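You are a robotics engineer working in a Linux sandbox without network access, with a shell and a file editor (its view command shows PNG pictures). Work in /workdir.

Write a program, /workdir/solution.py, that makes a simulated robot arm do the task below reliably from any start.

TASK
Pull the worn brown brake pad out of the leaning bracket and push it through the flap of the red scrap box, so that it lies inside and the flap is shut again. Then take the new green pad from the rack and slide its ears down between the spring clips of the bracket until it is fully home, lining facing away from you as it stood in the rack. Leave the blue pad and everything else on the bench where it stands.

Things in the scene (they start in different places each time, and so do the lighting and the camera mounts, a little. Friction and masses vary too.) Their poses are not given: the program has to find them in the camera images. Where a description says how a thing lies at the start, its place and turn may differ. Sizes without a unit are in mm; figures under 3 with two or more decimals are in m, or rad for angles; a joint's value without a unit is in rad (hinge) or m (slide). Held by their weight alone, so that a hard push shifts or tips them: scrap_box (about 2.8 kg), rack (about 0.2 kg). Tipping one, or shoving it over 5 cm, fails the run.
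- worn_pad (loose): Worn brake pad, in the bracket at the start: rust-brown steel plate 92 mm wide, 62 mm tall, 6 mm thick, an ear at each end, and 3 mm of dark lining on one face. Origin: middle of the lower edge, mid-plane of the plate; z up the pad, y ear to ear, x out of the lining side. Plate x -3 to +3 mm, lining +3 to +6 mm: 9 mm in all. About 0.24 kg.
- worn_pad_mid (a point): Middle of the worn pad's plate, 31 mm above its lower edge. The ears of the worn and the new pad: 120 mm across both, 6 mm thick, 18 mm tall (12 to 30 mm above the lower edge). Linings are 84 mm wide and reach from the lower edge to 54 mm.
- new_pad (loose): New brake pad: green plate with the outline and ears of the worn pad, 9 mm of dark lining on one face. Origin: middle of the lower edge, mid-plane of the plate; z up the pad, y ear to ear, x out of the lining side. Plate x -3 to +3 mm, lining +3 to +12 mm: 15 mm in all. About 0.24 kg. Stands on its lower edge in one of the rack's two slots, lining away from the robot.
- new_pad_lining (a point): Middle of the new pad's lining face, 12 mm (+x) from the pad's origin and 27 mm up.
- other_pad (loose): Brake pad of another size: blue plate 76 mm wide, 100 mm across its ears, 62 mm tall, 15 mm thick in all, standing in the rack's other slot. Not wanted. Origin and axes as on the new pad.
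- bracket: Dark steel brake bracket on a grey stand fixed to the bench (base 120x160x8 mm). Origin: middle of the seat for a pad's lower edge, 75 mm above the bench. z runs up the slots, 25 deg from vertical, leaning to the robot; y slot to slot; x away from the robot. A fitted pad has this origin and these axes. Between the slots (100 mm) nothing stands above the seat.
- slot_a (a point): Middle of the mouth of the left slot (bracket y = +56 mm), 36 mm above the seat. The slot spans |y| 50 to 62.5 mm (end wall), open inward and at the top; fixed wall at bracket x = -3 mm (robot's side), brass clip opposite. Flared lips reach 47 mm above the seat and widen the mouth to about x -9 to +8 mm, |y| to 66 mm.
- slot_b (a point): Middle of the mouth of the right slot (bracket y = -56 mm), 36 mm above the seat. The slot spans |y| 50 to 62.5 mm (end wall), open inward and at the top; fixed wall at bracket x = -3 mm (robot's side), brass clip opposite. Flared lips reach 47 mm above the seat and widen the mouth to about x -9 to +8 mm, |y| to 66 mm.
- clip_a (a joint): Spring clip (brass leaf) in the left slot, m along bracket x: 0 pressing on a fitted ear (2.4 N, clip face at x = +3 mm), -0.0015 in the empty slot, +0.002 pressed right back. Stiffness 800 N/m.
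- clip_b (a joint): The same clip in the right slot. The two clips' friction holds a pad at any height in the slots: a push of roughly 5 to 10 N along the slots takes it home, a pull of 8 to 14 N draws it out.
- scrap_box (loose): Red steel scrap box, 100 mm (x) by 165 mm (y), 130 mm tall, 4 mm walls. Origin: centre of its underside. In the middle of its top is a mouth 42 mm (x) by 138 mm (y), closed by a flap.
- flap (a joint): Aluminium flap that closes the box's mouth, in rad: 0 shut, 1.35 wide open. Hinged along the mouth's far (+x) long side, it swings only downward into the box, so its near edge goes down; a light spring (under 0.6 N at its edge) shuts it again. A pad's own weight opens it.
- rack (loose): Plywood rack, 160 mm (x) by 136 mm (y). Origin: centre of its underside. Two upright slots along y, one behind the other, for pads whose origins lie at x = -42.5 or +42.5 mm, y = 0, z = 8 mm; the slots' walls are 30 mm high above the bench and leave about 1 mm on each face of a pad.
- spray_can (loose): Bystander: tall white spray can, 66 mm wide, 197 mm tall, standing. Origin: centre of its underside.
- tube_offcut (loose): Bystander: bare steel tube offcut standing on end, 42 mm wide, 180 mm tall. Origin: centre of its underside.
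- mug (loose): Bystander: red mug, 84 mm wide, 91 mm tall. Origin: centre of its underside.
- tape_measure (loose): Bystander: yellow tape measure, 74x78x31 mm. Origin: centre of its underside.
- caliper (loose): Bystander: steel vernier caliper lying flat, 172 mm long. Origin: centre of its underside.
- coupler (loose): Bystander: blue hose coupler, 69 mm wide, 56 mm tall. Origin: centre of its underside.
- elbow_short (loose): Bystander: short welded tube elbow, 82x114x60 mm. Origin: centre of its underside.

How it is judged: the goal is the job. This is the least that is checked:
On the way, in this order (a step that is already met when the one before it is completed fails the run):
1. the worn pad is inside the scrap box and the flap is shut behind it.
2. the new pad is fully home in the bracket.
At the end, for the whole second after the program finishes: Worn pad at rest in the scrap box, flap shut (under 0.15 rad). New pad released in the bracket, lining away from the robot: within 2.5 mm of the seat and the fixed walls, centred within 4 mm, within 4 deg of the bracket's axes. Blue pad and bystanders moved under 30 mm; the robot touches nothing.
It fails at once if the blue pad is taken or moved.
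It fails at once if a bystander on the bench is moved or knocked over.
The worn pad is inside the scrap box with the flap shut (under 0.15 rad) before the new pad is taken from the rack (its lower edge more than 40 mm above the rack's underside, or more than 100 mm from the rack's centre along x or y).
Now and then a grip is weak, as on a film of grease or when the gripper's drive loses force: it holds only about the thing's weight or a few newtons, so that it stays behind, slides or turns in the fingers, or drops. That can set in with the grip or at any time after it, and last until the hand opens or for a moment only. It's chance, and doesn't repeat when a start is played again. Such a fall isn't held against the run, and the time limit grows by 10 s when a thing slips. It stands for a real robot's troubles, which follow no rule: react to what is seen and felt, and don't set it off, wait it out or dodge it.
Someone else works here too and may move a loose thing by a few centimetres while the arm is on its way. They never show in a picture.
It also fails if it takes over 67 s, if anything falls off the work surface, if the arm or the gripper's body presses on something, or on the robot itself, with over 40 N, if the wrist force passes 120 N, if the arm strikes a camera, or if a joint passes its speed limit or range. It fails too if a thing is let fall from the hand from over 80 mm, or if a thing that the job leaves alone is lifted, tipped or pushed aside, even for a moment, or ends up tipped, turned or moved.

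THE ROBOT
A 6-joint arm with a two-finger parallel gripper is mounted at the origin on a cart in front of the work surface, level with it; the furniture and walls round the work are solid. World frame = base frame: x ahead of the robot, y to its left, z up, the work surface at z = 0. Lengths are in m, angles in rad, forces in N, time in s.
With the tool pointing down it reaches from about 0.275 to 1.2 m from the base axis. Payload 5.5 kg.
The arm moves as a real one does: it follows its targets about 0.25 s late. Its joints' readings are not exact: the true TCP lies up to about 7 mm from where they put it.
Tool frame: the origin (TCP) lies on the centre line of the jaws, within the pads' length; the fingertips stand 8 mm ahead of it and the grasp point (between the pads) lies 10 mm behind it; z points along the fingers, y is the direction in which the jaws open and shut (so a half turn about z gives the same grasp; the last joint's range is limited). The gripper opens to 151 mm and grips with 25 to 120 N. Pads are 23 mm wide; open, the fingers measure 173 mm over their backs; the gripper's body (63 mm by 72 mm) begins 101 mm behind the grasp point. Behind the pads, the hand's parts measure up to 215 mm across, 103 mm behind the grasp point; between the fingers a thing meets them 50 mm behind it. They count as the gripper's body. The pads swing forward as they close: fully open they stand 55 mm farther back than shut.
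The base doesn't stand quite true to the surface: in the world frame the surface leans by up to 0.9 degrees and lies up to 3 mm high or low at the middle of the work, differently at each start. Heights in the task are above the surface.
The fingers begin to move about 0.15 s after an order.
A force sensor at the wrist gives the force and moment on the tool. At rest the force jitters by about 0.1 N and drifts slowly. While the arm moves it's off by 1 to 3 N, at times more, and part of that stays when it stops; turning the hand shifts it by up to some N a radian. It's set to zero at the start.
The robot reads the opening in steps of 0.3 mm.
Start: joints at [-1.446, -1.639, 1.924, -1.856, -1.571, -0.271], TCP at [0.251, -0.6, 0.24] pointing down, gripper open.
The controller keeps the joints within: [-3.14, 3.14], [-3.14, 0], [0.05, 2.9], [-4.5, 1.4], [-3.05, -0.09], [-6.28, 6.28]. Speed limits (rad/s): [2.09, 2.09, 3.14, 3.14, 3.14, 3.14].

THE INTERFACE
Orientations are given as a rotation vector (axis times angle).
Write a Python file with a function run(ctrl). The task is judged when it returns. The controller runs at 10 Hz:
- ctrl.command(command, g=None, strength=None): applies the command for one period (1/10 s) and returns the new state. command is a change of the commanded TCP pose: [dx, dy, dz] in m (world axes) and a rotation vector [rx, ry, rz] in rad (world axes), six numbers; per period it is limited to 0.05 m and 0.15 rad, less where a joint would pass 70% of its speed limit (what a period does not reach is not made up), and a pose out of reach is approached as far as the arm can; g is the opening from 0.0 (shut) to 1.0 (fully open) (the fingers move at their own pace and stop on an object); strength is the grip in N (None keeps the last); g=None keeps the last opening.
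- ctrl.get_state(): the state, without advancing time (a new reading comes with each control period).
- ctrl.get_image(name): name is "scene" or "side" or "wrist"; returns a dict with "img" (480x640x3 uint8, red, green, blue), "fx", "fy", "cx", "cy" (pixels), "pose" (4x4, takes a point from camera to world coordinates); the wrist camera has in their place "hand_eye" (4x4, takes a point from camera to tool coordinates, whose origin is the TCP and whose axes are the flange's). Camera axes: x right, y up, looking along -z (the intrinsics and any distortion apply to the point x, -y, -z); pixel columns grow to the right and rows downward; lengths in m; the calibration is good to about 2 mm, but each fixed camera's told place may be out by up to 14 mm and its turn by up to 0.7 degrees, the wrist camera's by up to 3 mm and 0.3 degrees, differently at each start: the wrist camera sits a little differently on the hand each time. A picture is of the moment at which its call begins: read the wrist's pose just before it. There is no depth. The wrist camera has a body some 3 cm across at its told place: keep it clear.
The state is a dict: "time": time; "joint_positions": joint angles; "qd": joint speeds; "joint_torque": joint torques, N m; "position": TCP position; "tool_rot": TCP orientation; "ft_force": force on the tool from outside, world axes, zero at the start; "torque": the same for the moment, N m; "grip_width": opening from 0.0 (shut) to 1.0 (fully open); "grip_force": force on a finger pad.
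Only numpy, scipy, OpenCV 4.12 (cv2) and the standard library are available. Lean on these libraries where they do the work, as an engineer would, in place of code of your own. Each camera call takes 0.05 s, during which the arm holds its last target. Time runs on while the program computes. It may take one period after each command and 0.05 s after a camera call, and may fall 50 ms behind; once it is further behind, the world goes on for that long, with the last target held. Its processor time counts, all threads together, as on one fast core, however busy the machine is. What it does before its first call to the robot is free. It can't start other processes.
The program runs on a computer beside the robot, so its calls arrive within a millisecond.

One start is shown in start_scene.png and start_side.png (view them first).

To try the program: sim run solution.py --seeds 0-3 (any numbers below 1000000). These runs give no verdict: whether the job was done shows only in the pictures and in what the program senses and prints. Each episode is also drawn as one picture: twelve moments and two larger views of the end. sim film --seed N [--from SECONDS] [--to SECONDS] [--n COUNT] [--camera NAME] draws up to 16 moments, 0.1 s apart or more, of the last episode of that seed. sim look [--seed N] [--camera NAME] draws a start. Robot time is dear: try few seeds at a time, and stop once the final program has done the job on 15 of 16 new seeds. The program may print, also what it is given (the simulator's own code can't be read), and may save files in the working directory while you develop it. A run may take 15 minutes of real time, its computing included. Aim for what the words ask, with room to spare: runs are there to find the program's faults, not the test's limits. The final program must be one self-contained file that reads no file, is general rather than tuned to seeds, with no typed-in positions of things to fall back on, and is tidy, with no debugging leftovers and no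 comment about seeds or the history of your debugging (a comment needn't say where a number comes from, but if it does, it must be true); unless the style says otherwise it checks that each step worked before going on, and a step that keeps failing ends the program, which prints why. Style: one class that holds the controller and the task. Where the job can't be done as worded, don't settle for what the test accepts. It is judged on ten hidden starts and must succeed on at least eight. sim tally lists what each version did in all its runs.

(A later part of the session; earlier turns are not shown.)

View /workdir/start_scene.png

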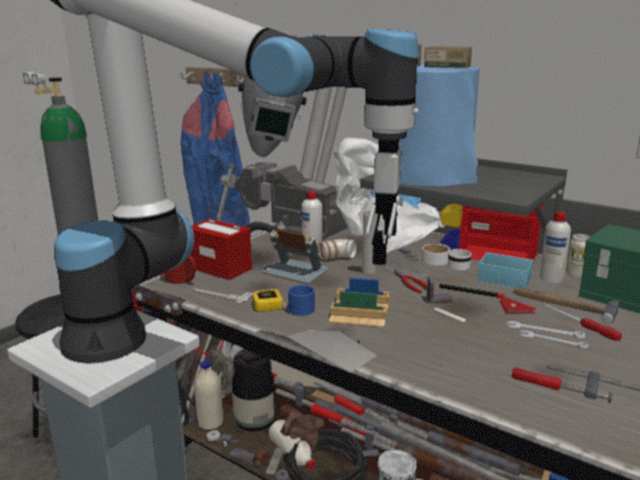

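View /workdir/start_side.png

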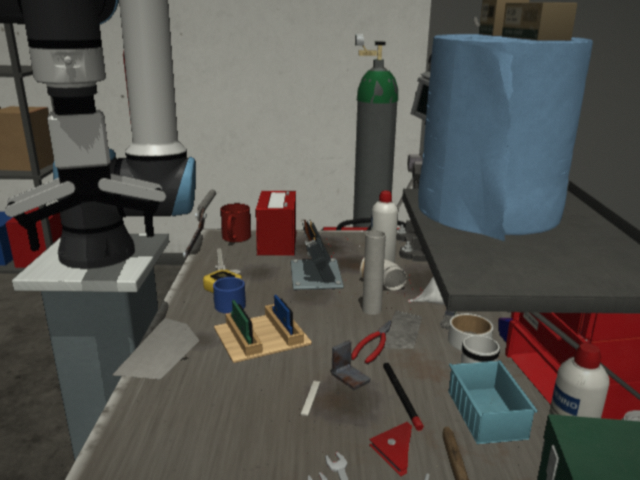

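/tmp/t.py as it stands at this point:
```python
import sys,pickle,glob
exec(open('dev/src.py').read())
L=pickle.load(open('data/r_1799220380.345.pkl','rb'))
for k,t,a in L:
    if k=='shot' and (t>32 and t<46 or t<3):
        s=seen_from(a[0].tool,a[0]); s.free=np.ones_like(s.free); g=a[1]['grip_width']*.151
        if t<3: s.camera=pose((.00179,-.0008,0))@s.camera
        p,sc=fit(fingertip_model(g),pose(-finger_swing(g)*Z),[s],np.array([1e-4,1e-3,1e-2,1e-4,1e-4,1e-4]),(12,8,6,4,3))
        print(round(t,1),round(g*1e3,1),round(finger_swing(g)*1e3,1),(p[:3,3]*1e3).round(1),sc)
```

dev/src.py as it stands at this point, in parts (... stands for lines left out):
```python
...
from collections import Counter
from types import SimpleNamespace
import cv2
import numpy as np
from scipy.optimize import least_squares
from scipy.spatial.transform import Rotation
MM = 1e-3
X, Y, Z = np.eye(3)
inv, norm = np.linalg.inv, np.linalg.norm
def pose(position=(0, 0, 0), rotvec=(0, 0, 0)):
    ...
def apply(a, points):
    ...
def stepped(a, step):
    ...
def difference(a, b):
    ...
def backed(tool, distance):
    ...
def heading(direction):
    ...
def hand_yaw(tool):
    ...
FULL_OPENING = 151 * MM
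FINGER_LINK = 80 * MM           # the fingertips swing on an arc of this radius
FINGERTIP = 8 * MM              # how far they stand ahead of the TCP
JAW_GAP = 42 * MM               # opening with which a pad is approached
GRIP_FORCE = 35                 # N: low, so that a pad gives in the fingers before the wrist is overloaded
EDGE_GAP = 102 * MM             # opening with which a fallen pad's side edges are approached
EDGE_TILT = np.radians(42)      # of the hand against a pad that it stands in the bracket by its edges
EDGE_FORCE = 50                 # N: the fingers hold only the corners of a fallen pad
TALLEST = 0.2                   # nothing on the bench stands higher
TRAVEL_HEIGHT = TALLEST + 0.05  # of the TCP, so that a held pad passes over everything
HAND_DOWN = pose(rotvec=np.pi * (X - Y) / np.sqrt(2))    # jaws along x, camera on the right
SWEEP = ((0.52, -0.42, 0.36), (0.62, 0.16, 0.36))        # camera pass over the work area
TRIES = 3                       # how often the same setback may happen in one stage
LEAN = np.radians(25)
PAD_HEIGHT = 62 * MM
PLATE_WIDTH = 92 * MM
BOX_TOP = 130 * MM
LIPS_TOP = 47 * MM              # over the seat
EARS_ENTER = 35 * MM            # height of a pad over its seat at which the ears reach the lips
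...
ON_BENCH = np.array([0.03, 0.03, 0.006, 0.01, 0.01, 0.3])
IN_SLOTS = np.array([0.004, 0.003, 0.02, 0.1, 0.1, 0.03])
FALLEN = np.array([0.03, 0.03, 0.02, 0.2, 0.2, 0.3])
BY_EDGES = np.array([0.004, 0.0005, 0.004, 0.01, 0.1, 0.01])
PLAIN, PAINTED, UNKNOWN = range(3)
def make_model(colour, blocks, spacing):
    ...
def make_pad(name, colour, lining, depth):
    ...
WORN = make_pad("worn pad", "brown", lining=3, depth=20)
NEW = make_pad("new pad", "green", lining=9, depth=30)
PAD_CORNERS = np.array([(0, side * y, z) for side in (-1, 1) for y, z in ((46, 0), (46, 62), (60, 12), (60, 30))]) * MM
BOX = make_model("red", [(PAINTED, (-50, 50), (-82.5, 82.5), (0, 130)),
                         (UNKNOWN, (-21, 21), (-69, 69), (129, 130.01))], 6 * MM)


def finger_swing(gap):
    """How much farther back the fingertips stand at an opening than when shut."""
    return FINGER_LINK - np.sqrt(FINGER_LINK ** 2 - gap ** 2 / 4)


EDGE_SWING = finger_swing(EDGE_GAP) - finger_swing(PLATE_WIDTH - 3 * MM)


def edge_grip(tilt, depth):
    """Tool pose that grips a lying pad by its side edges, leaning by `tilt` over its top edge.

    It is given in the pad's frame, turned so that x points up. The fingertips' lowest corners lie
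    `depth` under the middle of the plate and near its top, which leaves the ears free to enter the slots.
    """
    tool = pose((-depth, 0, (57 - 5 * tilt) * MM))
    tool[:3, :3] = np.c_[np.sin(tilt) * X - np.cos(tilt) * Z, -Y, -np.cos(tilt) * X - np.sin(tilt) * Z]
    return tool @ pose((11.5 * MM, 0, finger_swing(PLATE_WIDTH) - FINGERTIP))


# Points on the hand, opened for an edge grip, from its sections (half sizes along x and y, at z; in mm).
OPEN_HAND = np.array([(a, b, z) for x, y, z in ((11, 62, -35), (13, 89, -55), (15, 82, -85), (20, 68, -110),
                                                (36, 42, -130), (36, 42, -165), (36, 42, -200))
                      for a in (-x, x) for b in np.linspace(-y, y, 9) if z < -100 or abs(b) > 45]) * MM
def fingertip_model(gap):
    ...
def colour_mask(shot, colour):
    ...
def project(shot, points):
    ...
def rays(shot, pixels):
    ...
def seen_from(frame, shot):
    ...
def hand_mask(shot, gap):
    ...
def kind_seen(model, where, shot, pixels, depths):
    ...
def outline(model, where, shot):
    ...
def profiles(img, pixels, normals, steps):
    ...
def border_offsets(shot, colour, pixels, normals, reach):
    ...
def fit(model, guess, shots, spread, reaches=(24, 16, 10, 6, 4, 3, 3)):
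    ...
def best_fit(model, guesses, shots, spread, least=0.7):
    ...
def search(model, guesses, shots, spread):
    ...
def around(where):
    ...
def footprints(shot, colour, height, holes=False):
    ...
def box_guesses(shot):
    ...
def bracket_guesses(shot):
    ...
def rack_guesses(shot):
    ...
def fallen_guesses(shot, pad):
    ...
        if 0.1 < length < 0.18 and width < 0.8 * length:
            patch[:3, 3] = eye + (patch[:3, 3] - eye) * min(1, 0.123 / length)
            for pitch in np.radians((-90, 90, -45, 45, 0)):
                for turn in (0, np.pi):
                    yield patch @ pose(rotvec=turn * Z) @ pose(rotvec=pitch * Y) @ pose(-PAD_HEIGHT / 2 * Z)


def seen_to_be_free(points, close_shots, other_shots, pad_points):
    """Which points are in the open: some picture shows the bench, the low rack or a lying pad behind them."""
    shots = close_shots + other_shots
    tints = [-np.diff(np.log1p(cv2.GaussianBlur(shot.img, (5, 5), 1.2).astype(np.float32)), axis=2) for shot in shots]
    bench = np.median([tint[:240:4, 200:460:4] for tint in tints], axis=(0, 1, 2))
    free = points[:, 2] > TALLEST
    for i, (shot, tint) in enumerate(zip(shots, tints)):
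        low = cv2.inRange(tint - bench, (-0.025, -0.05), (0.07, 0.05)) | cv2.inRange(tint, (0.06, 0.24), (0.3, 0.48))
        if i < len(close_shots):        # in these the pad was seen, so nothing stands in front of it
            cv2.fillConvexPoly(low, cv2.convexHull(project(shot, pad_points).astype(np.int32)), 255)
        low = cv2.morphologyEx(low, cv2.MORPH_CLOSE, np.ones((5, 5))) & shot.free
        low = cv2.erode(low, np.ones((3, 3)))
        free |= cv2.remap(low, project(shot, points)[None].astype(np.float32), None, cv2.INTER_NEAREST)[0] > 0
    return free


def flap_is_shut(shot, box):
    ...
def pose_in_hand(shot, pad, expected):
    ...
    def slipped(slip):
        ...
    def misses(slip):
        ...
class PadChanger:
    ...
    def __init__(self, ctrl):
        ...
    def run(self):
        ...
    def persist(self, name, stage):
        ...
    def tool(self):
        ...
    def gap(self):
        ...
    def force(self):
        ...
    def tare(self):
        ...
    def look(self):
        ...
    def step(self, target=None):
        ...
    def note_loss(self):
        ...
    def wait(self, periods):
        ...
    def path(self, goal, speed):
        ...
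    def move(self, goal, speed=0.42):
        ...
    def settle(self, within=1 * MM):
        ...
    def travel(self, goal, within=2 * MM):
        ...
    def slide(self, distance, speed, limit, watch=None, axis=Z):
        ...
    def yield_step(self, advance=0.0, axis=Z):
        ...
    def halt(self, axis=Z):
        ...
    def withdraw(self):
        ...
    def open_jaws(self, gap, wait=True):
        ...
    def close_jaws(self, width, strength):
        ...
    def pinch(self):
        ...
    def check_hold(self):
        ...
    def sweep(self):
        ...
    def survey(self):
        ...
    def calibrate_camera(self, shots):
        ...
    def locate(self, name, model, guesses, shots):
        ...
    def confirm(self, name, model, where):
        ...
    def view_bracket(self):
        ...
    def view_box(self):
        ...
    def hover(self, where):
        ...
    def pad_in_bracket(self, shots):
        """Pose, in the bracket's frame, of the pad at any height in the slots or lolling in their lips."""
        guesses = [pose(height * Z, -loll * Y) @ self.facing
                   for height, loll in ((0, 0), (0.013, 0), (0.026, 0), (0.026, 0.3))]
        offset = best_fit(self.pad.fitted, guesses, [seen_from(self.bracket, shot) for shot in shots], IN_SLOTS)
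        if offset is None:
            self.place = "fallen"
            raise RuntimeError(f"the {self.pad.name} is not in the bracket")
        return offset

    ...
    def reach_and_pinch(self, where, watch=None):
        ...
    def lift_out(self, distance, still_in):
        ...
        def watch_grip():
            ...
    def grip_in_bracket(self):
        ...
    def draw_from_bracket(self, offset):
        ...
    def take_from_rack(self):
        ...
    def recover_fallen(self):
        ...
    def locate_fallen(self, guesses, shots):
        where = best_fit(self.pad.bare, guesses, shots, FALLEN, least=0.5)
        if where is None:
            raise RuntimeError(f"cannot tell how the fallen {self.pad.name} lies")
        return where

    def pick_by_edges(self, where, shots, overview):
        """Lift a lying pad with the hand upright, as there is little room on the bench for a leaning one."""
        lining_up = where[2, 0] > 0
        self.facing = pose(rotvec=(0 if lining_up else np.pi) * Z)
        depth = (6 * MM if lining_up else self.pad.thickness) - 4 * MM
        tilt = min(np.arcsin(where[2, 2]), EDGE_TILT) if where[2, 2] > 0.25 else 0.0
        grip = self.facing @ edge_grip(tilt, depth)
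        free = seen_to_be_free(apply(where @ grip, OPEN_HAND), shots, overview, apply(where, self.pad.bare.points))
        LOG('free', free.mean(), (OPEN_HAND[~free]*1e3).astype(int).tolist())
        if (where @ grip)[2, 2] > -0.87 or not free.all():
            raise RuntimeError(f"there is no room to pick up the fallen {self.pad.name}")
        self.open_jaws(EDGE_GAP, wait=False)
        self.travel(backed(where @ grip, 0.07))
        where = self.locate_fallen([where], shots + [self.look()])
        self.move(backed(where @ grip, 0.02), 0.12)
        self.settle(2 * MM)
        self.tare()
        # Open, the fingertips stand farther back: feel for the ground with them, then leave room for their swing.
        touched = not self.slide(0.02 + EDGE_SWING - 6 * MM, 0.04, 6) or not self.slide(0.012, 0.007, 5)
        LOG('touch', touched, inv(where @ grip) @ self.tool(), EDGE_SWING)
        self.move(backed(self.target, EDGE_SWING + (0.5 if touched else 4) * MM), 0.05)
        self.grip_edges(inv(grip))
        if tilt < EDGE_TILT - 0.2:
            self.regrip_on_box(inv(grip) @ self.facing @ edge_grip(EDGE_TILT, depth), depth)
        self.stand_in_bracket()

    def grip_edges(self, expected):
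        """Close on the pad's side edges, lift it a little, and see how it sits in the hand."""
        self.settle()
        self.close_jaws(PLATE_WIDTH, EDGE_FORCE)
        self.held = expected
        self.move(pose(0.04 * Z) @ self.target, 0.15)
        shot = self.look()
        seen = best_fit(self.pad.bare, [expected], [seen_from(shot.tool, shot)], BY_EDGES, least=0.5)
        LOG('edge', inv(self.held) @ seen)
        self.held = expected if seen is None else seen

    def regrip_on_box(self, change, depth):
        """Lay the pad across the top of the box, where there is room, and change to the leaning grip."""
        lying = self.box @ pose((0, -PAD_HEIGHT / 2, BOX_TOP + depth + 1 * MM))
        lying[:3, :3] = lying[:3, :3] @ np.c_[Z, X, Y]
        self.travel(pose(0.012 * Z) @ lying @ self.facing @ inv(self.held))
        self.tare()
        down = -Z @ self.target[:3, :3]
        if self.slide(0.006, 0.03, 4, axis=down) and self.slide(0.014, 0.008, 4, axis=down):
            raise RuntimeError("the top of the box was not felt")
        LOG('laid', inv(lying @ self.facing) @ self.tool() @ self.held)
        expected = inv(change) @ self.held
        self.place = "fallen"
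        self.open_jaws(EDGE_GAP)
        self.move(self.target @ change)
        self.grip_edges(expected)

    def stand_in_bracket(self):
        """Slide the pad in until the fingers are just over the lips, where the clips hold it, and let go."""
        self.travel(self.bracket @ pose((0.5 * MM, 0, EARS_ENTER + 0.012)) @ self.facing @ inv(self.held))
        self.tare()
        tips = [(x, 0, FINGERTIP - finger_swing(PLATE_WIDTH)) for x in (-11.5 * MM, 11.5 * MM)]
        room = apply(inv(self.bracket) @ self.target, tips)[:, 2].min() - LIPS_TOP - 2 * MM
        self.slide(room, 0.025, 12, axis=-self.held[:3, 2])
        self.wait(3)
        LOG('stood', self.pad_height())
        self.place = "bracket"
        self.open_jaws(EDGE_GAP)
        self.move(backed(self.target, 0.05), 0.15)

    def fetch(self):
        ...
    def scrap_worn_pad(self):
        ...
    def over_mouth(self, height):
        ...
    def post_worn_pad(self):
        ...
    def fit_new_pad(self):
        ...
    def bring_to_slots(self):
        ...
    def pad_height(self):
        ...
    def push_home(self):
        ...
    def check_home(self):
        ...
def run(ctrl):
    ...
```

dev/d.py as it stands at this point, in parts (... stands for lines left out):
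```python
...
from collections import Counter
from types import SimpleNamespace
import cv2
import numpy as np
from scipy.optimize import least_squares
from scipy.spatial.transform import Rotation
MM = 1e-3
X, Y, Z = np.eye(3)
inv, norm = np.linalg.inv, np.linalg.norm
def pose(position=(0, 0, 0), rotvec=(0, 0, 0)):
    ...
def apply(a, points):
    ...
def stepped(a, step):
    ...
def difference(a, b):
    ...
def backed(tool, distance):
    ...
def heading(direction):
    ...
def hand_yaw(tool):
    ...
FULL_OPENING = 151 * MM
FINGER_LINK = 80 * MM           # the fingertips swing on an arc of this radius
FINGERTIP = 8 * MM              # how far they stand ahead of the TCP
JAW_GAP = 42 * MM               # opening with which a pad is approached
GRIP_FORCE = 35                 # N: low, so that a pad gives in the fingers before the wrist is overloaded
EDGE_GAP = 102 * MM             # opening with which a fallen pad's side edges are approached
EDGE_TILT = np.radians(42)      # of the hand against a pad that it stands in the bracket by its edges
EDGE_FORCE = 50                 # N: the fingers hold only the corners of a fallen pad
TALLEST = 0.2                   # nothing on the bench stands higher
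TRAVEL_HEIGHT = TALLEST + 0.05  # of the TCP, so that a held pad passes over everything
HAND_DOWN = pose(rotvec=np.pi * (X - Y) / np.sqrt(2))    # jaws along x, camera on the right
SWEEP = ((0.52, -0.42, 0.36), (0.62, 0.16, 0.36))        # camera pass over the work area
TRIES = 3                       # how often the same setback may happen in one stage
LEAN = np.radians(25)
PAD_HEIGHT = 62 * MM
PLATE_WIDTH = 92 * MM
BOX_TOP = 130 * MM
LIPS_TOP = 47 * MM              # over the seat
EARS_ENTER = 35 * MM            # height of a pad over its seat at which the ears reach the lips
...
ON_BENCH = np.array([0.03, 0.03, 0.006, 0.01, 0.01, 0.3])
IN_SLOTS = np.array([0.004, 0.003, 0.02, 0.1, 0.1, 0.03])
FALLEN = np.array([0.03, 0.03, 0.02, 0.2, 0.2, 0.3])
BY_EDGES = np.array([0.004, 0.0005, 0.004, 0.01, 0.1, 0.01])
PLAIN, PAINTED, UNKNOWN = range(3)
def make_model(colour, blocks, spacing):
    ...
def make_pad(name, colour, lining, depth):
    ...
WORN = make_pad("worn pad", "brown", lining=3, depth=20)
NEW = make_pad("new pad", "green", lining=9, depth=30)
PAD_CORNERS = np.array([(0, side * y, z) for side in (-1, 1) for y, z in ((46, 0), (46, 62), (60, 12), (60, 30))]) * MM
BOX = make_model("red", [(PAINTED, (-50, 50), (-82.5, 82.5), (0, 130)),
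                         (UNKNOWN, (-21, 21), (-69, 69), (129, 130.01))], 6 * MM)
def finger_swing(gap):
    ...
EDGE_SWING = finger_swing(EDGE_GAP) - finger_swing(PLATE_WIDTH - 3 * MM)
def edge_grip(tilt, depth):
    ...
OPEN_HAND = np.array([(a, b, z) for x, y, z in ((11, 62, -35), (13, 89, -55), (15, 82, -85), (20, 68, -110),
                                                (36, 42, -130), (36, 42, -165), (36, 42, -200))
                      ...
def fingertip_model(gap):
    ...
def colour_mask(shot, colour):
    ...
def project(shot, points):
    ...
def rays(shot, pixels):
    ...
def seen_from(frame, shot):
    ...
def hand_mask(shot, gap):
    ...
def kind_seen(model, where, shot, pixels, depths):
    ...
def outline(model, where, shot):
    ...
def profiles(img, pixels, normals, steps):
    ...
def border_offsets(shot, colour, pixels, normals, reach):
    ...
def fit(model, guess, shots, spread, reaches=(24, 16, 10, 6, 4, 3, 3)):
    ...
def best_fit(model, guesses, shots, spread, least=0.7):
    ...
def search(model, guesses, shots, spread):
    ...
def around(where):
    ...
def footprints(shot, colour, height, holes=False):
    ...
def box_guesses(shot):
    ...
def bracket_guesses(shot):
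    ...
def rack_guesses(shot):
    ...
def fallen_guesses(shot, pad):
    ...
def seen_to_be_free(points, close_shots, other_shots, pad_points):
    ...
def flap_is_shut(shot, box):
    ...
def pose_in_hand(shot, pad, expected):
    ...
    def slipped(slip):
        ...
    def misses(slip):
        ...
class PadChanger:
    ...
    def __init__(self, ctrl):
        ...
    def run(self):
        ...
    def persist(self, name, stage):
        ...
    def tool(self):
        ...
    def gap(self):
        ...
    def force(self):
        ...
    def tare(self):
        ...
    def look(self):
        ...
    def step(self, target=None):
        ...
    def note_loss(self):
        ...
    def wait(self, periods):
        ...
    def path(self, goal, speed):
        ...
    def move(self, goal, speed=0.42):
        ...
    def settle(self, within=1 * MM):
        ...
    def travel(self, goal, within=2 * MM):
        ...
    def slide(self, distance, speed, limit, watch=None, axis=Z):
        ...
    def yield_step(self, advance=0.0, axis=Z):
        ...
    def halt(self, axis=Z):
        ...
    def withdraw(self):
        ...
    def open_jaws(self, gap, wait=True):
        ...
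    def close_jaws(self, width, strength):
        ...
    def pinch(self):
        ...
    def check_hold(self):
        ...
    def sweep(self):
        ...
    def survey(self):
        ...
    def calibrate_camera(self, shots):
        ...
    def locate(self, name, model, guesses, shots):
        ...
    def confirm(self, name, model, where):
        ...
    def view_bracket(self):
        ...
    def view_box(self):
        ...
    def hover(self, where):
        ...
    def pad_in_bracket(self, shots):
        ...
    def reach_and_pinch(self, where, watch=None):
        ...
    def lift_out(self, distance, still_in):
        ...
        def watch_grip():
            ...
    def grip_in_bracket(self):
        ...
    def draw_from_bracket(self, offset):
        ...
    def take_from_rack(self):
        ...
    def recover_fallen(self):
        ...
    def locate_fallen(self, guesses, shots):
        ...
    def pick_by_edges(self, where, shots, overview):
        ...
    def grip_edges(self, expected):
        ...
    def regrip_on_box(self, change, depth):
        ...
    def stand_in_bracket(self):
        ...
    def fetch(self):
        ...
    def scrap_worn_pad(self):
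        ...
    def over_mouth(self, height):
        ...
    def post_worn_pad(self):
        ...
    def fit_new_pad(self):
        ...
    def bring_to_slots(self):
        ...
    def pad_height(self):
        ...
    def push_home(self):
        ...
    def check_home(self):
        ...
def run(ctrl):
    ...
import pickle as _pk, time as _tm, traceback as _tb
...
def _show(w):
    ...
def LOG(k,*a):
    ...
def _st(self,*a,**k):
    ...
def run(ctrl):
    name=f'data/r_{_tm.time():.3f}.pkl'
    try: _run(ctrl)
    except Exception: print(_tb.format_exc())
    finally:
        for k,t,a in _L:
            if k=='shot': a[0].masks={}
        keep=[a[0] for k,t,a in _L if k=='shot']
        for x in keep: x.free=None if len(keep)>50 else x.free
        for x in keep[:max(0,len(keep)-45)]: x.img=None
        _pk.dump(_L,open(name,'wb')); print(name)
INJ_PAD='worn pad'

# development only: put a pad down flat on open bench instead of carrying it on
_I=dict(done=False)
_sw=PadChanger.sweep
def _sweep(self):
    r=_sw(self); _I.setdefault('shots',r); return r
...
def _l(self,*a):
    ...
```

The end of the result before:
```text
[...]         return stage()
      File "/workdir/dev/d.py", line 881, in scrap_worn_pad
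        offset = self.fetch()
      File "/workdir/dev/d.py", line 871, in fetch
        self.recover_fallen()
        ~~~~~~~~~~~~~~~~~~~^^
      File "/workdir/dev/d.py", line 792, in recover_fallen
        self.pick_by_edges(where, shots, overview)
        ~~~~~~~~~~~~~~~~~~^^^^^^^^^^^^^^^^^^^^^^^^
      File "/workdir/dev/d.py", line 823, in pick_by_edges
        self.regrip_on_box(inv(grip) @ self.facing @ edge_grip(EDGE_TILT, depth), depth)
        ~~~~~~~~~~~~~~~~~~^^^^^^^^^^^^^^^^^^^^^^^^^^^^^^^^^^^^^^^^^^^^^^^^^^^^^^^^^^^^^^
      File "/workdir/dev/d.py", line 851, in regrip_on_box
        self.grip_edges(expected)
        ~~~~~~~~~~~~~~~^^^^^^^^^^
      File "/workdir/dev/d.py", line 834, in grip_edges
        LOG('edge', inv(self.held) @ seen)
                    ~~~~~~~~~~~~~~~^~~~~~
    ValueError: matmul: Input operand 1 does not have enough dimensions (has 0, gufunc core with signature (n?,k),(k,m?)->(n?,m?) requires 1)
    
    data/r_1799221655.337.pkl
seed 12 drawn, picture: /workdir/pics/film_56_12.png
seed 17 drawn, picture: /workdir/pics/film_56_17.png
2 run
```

```bash
cd /workdir; python3 - <<'E'
s=open('dev/src.py').read()
def rep(a,b):
    global s
    assert s.count(a)==1,a
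    s=s.replace(a,b)
def cut(a,b,new):
    global s
    i=s.index(a); j=s.index(b,i); s=s[:i]+new+s[j:]
rep('''EDGE_SWING = finger_swing(EDGE_GAP) - finger_swing(PLATE_WIDTH - 3 * MM)


''','')
rep('''how the fallen {self.pad.name} lies")
        return where
''','''how the fallen {self.pad.name} lies")
        return levelled(where)
''')
rep('''def seen_to_be_free(''','''def levelled(where):
    """A pad that seems to lie within a few degrees of flat is taken to lie flat."""
    turn = np.cross(where[:3, 0] * np.sign(where[2, 0]), Z)
    middle = pose(PAD_HEIGHT / 2 * Z)
    return stepped(where @ middle, np.r_[0, 0, 0, turn]) @ inv(middle) if norm(turn) < 0.12 else where


def seen_to_be_free(''')
cut("        self.move(backed(where @ grip, 0.02), 0.12)","    def stand_in_bracket",'''        self.move(backed(where @ grip, 0.02), 0.12)
        self.grip_edges(where, grip)
        if tilt < EDGE_TILT - 0.2:
            self.regrip_on_box(self.facing @ edge_grip(EDGE_TILT, depth), depth)
        self.stand_in_bracket()

    def grip_edges(self, where, grip):
        """Feel for the ground beside the pad, close on its side edges, lift it and see how it sits in the hand."""
        self.settle(2 * MM)
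        self.tare()
        swing = finger_swing(self.gap()) - finger_swing(PLATE_WIDTH - 2 * MM)     # still to come as they close
        distance = swing - (inv(where @ grip) @ self.target)[2, 3]
        touched = not (self.slide(max(distance - 5 * MM, 0), 0.04, 6) and self.slide(0.012, 0.007, 5))
        LOG('touch', touched, inv(where @ grip) @ self.tool(), swing)
        self.move(backed(self.target, swing + (0 if touched else 5 * MM)), 0.05)
        self.settle()
        self.close_jaws(PLATE_WIDTH, EDGE_FORCE)
        self.held = inv(grip)
        self.move(pose(0.04 * Z) @ self.target, 0.15)
        shot = self.look()
        seen = best_fit(self.pad.bare, [self.held], [seen_from(shot.tool, shot)], BY_EDGES, least=0.4)
        if seen is not None:
            LOG('edge', inv(self.held) @ seen)
            self.held = seen

    def regrip_on_box(self, grip, depth):
        """Lay the pad across the top of the box, where there is room, and change to a leaning grip."""
        lying = self.box @ pose((0, -PAD_HEIGHT / 2, BOX_TOP + depth + 1 * MM))
        lying[:3, :3] = lying[:3, :3] @ np.c_[Z, X, Y]
        self.travel(pose(0.012 * Z) @ lying @ self.facing @ inv(self.held))
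        self.tare()
        down = -Z @ self.target[:3, :3]
        if self.slide(0.006, 0.03, 4, axis=down) and self.slide(0.014, 0.008, 4, axis=down):
            raise RuntimeError("the top of the box was not felt")
        where = levelled(self.tool() @ self.held)
        self.place = "fallen"
        self.open_jaws(PLATE_WIDTH + 4 * MM)        # the fingertips still overlap the box's top
        self.move(backed(where @ grip, 4 * MM))
        self.grip_edges(where, grip)

''')
rep("((0, 0), (0.013, 0), (0.026, 0), (0.026, 0.3))","((0, 0), (0.013, 0), (0.026, 0), (0.022, 0.35), (0.022, -0.45))")
rep("if z < -100 or abs(b) > 45])","if z < -100 or abs(b) > 50])")
open('dev/src.py','w').write(s)
E
(cat dev/src.py dev/wrap.py; echo "INJ_PAD='worn pad'"; cat dev/inj2.py) > dev/d.py; sim run dev/d.py --seeds 12,17,11,18 | grep -v -e survey -e 'fit red' -e 'fit green'| cut -c1-250
```

```text
seed 12: stopped at 77.00 s: out of time (77.0 s, 0.46 s of it while the program computed)
  peaks (forces smoothed over 0.04 s; joint_speed as a share of its limit): {'wrist_N': 38.04, 'joint_speed': 0.44}
  printed:
    3.3 cal [0.08 0.06 0.  ] 0.885
    5.5 fit brown [ 443.55 -282.18   79.28] ypr [-11.25 -25.    -0.02] 1.0
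    6.9 fit brown [ 443.62 -281.98   78.15] ypr [-10.92 -25.22  -0.17] 0.969
    drop at [ 0.46 -0.5 ] 8 -1 -0.21511065367476323
    injection took 4.1
    13.6 s, trying to scrap the worn pad: injected.
    16.5 fallen [ 495.49 -506.62    4.16] ypr [ -5.94 -65.57  -7.13] 1.0
    20.0 fit brown [ 496.1  -508.59   13.11] ypr [-175.95  -87.09  163.34] 0.932
    20.0 free 1.0 []
    22.9 fit brown [ 496.5  -508.21   11.11] ypr [168.71 -87.7  178.59] 0.962
    25.7 touch True [0.11 0.3  4.95] ypr [ 0.01  0.01 -0.05] 0.004
    27.0 fit brown [46.03 -0.07 -9.51] ypr [-178.51   88.71    1.47] 0.997
    27.0 edge [ 0.96  0.07 -0.53] ypr [ 0.03 -1.29 -0.02]
    34.8 touch True [ 0.02 -0.28  5.8 ] ypr [ 0.02 -0.01  0.04] 0.002
    36.0 fit brown [27.35 -0.25 26.78] ypr [   0.     48.47 -179.83] 0.97
    36.0 edge [-0.78  0.25  2.16] ypr [-0.   -0.47  0.17]
    40.9 stood 0.015
    44.4 fit brown [ 0.29 -0.52 14.65] ypr [-0.03  0.03  0.18] 1.0
    45.9 fit brown [ 0.97 -0.5  13.  ] ypr [-0.19 -1.76 -0.08] 0.994
    48.2 s, trying to scrap the worn pad: the grip on the worn pad went weak.
    50.4 fit brown [ 0.33 -0.58 13.23] ypr [-0.16  0.08  0.27] 1.0
    51.9 fit brown [ 0.85 -0.62 11.63] ypr [-0.19 -1.51 -0.11] 1.0
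    56.7 hold [0.52 0.8 ]
    70.4 hold [1.95 0.77]
    73.9 seat False 0.002
    74.6 seat2 0.002
    data/r_1799221885.434.pkl
seed 17: stopped at 67.00 s: out of time (67.0 s, 2.42 s of it while the program computed)
  peaks (forces smoothed over 0.04 s; joint_speed as a share of its limit): {'wrist_N': 24.88, 'joint_speed': 0.42}
  printed:
    3.3 cal [-0.79 -0.04  0.  ] 0.91
    4.9 fit brown [508.    14.05  82.27] ypr [ -4.87 -25.03   0.12] 0.99
    6.4 fit brown [507.94  14.09  82.43] ypr [ -4.88 -24.96   0.2 ] 0.963
    drop at [ 0.64 -0.17] 8 -1 -0.10505815033939891
    injection took 4.300000000000001
    13.3 s, trying to scrap the worn pad: injected.
    16.5 fallen [ 672.4  -178.36    5.46] ypr [-14.99 -79.93  10.21] 1.0
    19.3 fit brown [ 673.62 -178.96   13.42] ypr [-167.5   -86.5   161.38] 0.93
    19.3 free 1.0 []
    22.3 fit brown [ 674.89 -178.65    9.93] ypr [-174.58  -86.66  168.69] 0.951
    24.9 touch True [0.14 0.05 3.99] ypr [-0.02  0.02 -0.01] 0.004
    26.2 fit brown [46.83 -0.08 -8.48] ypr [  26.26   89.75 -153.7 ] 0.997
    26.2 edge [-0.07  0.08 -1.33] ypr [-0.11  0.22  0.04]
    33.8 touch True [ 0.44 -0.24  5.28] ypr [0.02 0.04 0.03] 0.002
    35.0 fit brown [27.31  0.13 27.74] ypr [   0.11   46.29 -179.94] 0.937
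    35.0 edge [-1.51 -0.13  1.55] ypr [-0.08  1.71 -0.03]
    39.8 stood 0.022
    43.2 fit brown None 0.7
    43.2 s, trying to scrap the worn pad: the worn pad is not in the bracket.
    46.2 fallen [400.94  26.98  11.28] ypr [-154.1   -87.69  145.08] 0.958
    50.9 fit brown [400.81  25.39  13.28] ypr [-170.11  -84.83  161.2 ] 0.873
    50.9 free 0.88 [[-11, -62, -35], [11, -62, -35], [-13, -89, -55], [-13, -66, -55], [13, -89, -55], [13, -66, -55], [-15, -82, -85], [-15, -61, -85], [15, -82, -85], [-20, -68, -110], [-36, -21, -165]]
    50.9 s, trying to scrap the worn pad: there is no room to pick up the fallen worn pad.
    54.5 fallen [400.44  27.61   8.43] ypr [-143.92  -88.89  135.19] 0.969
    59.2 fit brown [400.8   25.36  13.41] ypr [-171.29  -84.56  162.41] 0.894
    59.2 free 0.88 [[-11, -62, -35], [11, -62, -35], [-13, -89, -55], [-13, -66, -55], [13, -89, -55], [13, -66, -55], [-15, -82, -85], [-15, -61, -85], [15, -82, -85], [-20, -68, -110], [-36, -21, -165]]
    59.2 s, trying to scrap the worn pad: there is no room to pick up the fallen worn pad.
    62.8 fallen [400.36  27.66   8.44] ypr [-149.68  -88.79  140.99] 0.974
    data/r_1799221885.632.pkl
seed 11: stopped at 67.00 s: out of time (67.0 s, 0.92 s of it while the program computed)
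  peaks (forces smoothed over 0.04 s; joint_speed as a share of its limit): {'wrist_N': 62.22, 'joint_speed': 0.42}
  printed:
    3.3 cal [ 3.45 -1.52  0.  ] 0.961
    4.8 fit brown [550.28  75.11  72.3 ] ypr [-16.39 -24.98   0.05] 1.0
    6.2 fit brown [550.44  74.69  75.63] ypr [-16.02 -24.82  -0.1 ] 1.0
    drop at [ 0.54 -0.12] 7 -1 0.2139852261402736
    injection took 4.1
    12.9 s, trying to scrap the worn pad: injected.
    16.3 fallen [570.97 -85.24  -1.54] ypr [112.43 -83.71 -90.62] 0.991
    19.6 fit brown [573.31 -83.31   5.71] ypr [-162.09  -85.04 -176.35] 0.979
    19.6 free 1.0 []
    22.9 fit brown [574.03 -83.47  -0.91] ypr [114.53 -89.18 -92.93] 0.904
    25.2 touch True [0.16 0.42 0.67] ypr [ 0.01  0.   -0.08] 0.004
    26.6 fit brown [46.75  0.16 -7.14] ypr [-172.17   88.78    7.64] 0.953
    26.6 edge [-1.4  -0.16 -1.25] ypr [ 0.17 -1.21 -0.2 ]
    34.3 touch True [ 0.45 -0.35  2.46] ypr [0.04 0.03 0.05] 0.002
    35.5 fit brown [29.17  0.46 32.54] ypr [  0.2   46.17 179.94] 0.969
    35.5 edge [-3.83 -0.46 -3.04] ypr [-0.14  1.83 -0.21]
    40.7 stood 0.009
    44.2 fit brown [-1.26 -0.51 -1.85] ypr [-0.15  0.08 -0.29] 1.0
    45.6 fit brown [-0.57 -0.84 -0.02] ypr [ 0.1   0.56 -0.42] 1.0
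    50.9 hold [-0.2   3.35]
    64.8 hold [2.42 0.45]
    data/r_1799221885.274.pkl
seed 18: ran (33.87 s, 1.67 s of it while the program computed)
  peaks (forces smoothed over 0.04 s; joint_speed as a share of its limit): {'wrist_N': 16.2, 'joint_speed': 0.37}; upsets: ['scrap_box was moved 35 mm at 10.9 s']
  printed:
    3.3 cal [ 2.74 -0.79  0.  ] 0.98
    4.8 fit brown [564.38  93.38  81.  ] ypr [-14.73 -25.06   0.18] 1.0
    6.1 fit brown [564.65  93.24  82.64] ypr [-14.53 -25.19   0.19] 0.969
    drop at [ 0.61 -0.35] 6 -1 -0.8774311109180998
    injection took 4.299999999999999
    12.9 s, trying to scrap the worn pad: injected.
    16.2 fallen [ 634.02 -377.17    9.6 ] ypr [167.29 -89.25 142.62] 1.0
    19.6 fit brown [ 633.87 -378.79   11.45] ypr [167.7  -88.27 142.06] 0.957
    19.6 free 0.891 [[-11, 62, -35], [-13, 66, -55], [-13, 89, -55], [13, 89, -55], [-15, 61, -85], [-15, 82, -85], [15, 82, -85], [-20, 51, -110], [-20, 68, -110], [-36, 42, -130]]
    19.6 s, trying to scrap the worn pad: there is no room to pick up the fallen worn pad.
    22.6 fallen [ 634.58 -376.46    9.19] ypr [135.87 -89.08 173.93] 1.0
    26.0 fit brown [ 633.87 -378.8    11.63] ypr [160.65 -88.37 149.1 ] 0.94
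    26.0 free 0.891 [[-11, 62, -35], [-13, 66, -55], [-13, 89, -55], [13, 89, -55], [-15, 61, -85], [-15, 82, -85], [15, 82, -85], [-20, 51, -110], [-20, 68, -110], [-36, 42, -130]]
    26.0 s, trying to scrap the worn pad: there is no room to pick up the fallen worn pad.
    29.0 fallen [ 633.96 -378.19   10.94] ypr [152.36 -89.1  157.46] 1.0
    32.3 fit brown [ 633.88 -378.9    11.8 ] ypr [157.5  -88.45 152.22] 0.938
    32.3 free 0.891 [[-11, 62, -35], [-13, 66, -55], [-13, 89, -55], [13, 89, -55], [-15, 61, -85], [-15, 82, -85], [15, 82, -85], [-20, 51, -110], [-20, 68, -110], [-36, 42, -130]]
    32.3 s, trying to scrap the worn pad: there is no room to pick up the fallen worn pad.
    Giving up: could not scrap the worn pad: there is no room to pick up the fallen worn pad, 3 times.
    data/r_1799221885.487.pkl
seed 11 drawn, picture: /workdir/pics/film_60_11.png
seed 12 drawn, picture: /workdir/pics/film_60_12.png
seed 17 drawn, picture: /workdir/pics/film_60_17.png
seed 18 drawn, picture: /workdir/pics/film_60_18.png
4 run
```

```bash
cd /workdir; python3 - <<'E'
s=open('dev/src.py').read()
def rep(a,b):
    global s
    assert s.count(a)==1,a
    s=s.replace(a,b)
rep('''        self.slide(room, 0.025, 12, axis=-self.held[:3, 2])
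''','''        if not self.slide(room, 0.022, 22, axis=-self.held[:3, 2]) and self.pad_height() > 0.017:
            self.move(pose(0.03 * self.bracket[:3, 2]) @ self.target, 0.06)
            raise RuntimeError("the ears did not enter the slots")
''')
open('dev/src.py','w').write(s)
E
cat > dev/inj3.py <<'E'

# development only: silent weak grips in the pull and in the insertion
class _Proxy:
    def __init__(s,c): s.c=c; s.weak=None; s.n=0
    def fake(s,st):
        if s.weak: st=dict(st); st['real_gf']=st['grip_force']; st['grip_force']=35.
        return st
    def get_state(s): return s.fake(s.c.get_state())
    def get_image(s,n): return s.c.get_image(n)
    def command(s,c,g,f):
        s.n-=1
        if g or s.n<0: s.weak=None
        return s.fake(s.c.command(c,s.weak/FULL_OPENING if s.weak else g,f))
_init=PadChanger.__init__
PadChanger.__init__=lambda self,c:_init(self,_Proxy(c))
_D=set()
_dr=PadChanger.draw_from_bracket
def _d(self,o):
    if 'a' not in _D: _D.add('a'); self.ctrl.weak=0.0088; self.ctrl.n=7; self.wait(1)
    _dr(self,o)
PadChanger.draw_from_bracket=_d
_ys=PadChanger.yield_step
def _y(self,*a,**k):
    if 'b' not in _D and self.pad is NEW and self.held is not None and norm((self.target-self.bracket)[:3,3])<.1 and self.pad_height()<0.026:
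        _D.add('b'); self.ctrl.weak=0.0148; self.ctrl.n=999; print('weak at',self.state['time'])
    return _ys(self,*a,**k)
PadChanger.yield_step=_y
E
cat dev/src.py dev/wrap.py dev/inj3.py > dev/d.py; sim run dev/d.py --seeds 19,20 | grep -v -e survey -e 'fit red' | cut -c1-250
```

```text
seed 19: ran (37.88 s, 0.23 s of it while the program computed)
  peaks (forces smoothed over 0.04 s; joint_speed as a share of its limit): {'wrist_N': 34.94, 'joint_speed': 0.43}
  printed:
    3.3 cal [1.49 1.25 0.  ] 0.966
    5.3 fit brown [ 482.98 -219.96   76.11] ypr [-15.46 -24.99   0.05] 1.0
    6.8 fit brown [ 483.04 -220.11   77.15] ypr [-15.22 -24.95  -0.02] 1.0
    11.6 hold [-0.27  2.71]
    19.1 fit green [566.48  56.96   9.78] ypr [ 3.94 -0.07  0.05] 1.0
    20.7 fit green [566.39  58.41  10.51] ypr [ 4.1  -0.2   0.06] 0.845
    25.9 hold [ 2.24 -0.26]
    weak at 27.325
    30.7 seat True -0.009
    32.0 hold [1.24 8.74]
    32.0 slipped [ -0.1    9.09 -25.99]
    32.7 seat False -0.003
    33.4 seat2 -0.003
    36.5 fit green [-0.08 -0.91  0.46] ypr [ 0.04  0.08 -0.02] 0.967
    Done: the worn pad is in the scrap box and the new pad is home.
    data/r_1799222160.122.pkl
seed 20: ran (36.33 s, 0.28 s of it while the program computed)
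  peaks (forces smoothed over 0.04 s; joint_speed as a share of its limit): {'wrist_N': 38.29, 'joint_speed': 0.37}; upsets: ['scrap_box was moved 26 mm at 10.7 s']
  printed:
    3.3 cal [ 0.86 -0.31  0.  ] 0.987
    4.7 fit brown [581.37  76.78  75.5 ] ypr [  0.62 -25.02   0.02] 1.0
    6.1 fit brown [581.48  76.57  76.87] ypr [  0.96 -24.93  -0.14] 0.969
    11.2 hold [1.75 1.85]
    17.8 fit green [ 588.65 -271.42   10.42] ypr [-1.2  -0.15 -0.01] 0.942
    19.6 fit green [ 588.12 -271.34   13.21] ypr [-1.2  -0.3  -0.05] 0.984
    24.7 hold [2.22 1.86]
    weak at 26.0833
    29.5 seat True -0.009
    30.8 hold [2.22 6.86]
    30.8 slipped [0.23 6.25 9.66]
    31.4 seat False -0.0
    32.1 seat2 -0.0
    35.0 fit green [ 0.46 -0.41  0.33] ypr [ 0.51 -0.46 -0.78] 0.997
    Done: the worn pad is in the scrap box and the new pad is home.
    data/r_1799222160.192.pkl
seed 19 drawn, picture: /workdir/pics/film_62_19.png
seed 20 drawn, picture: /workdir/pics/film_62_20.png
2 run
```

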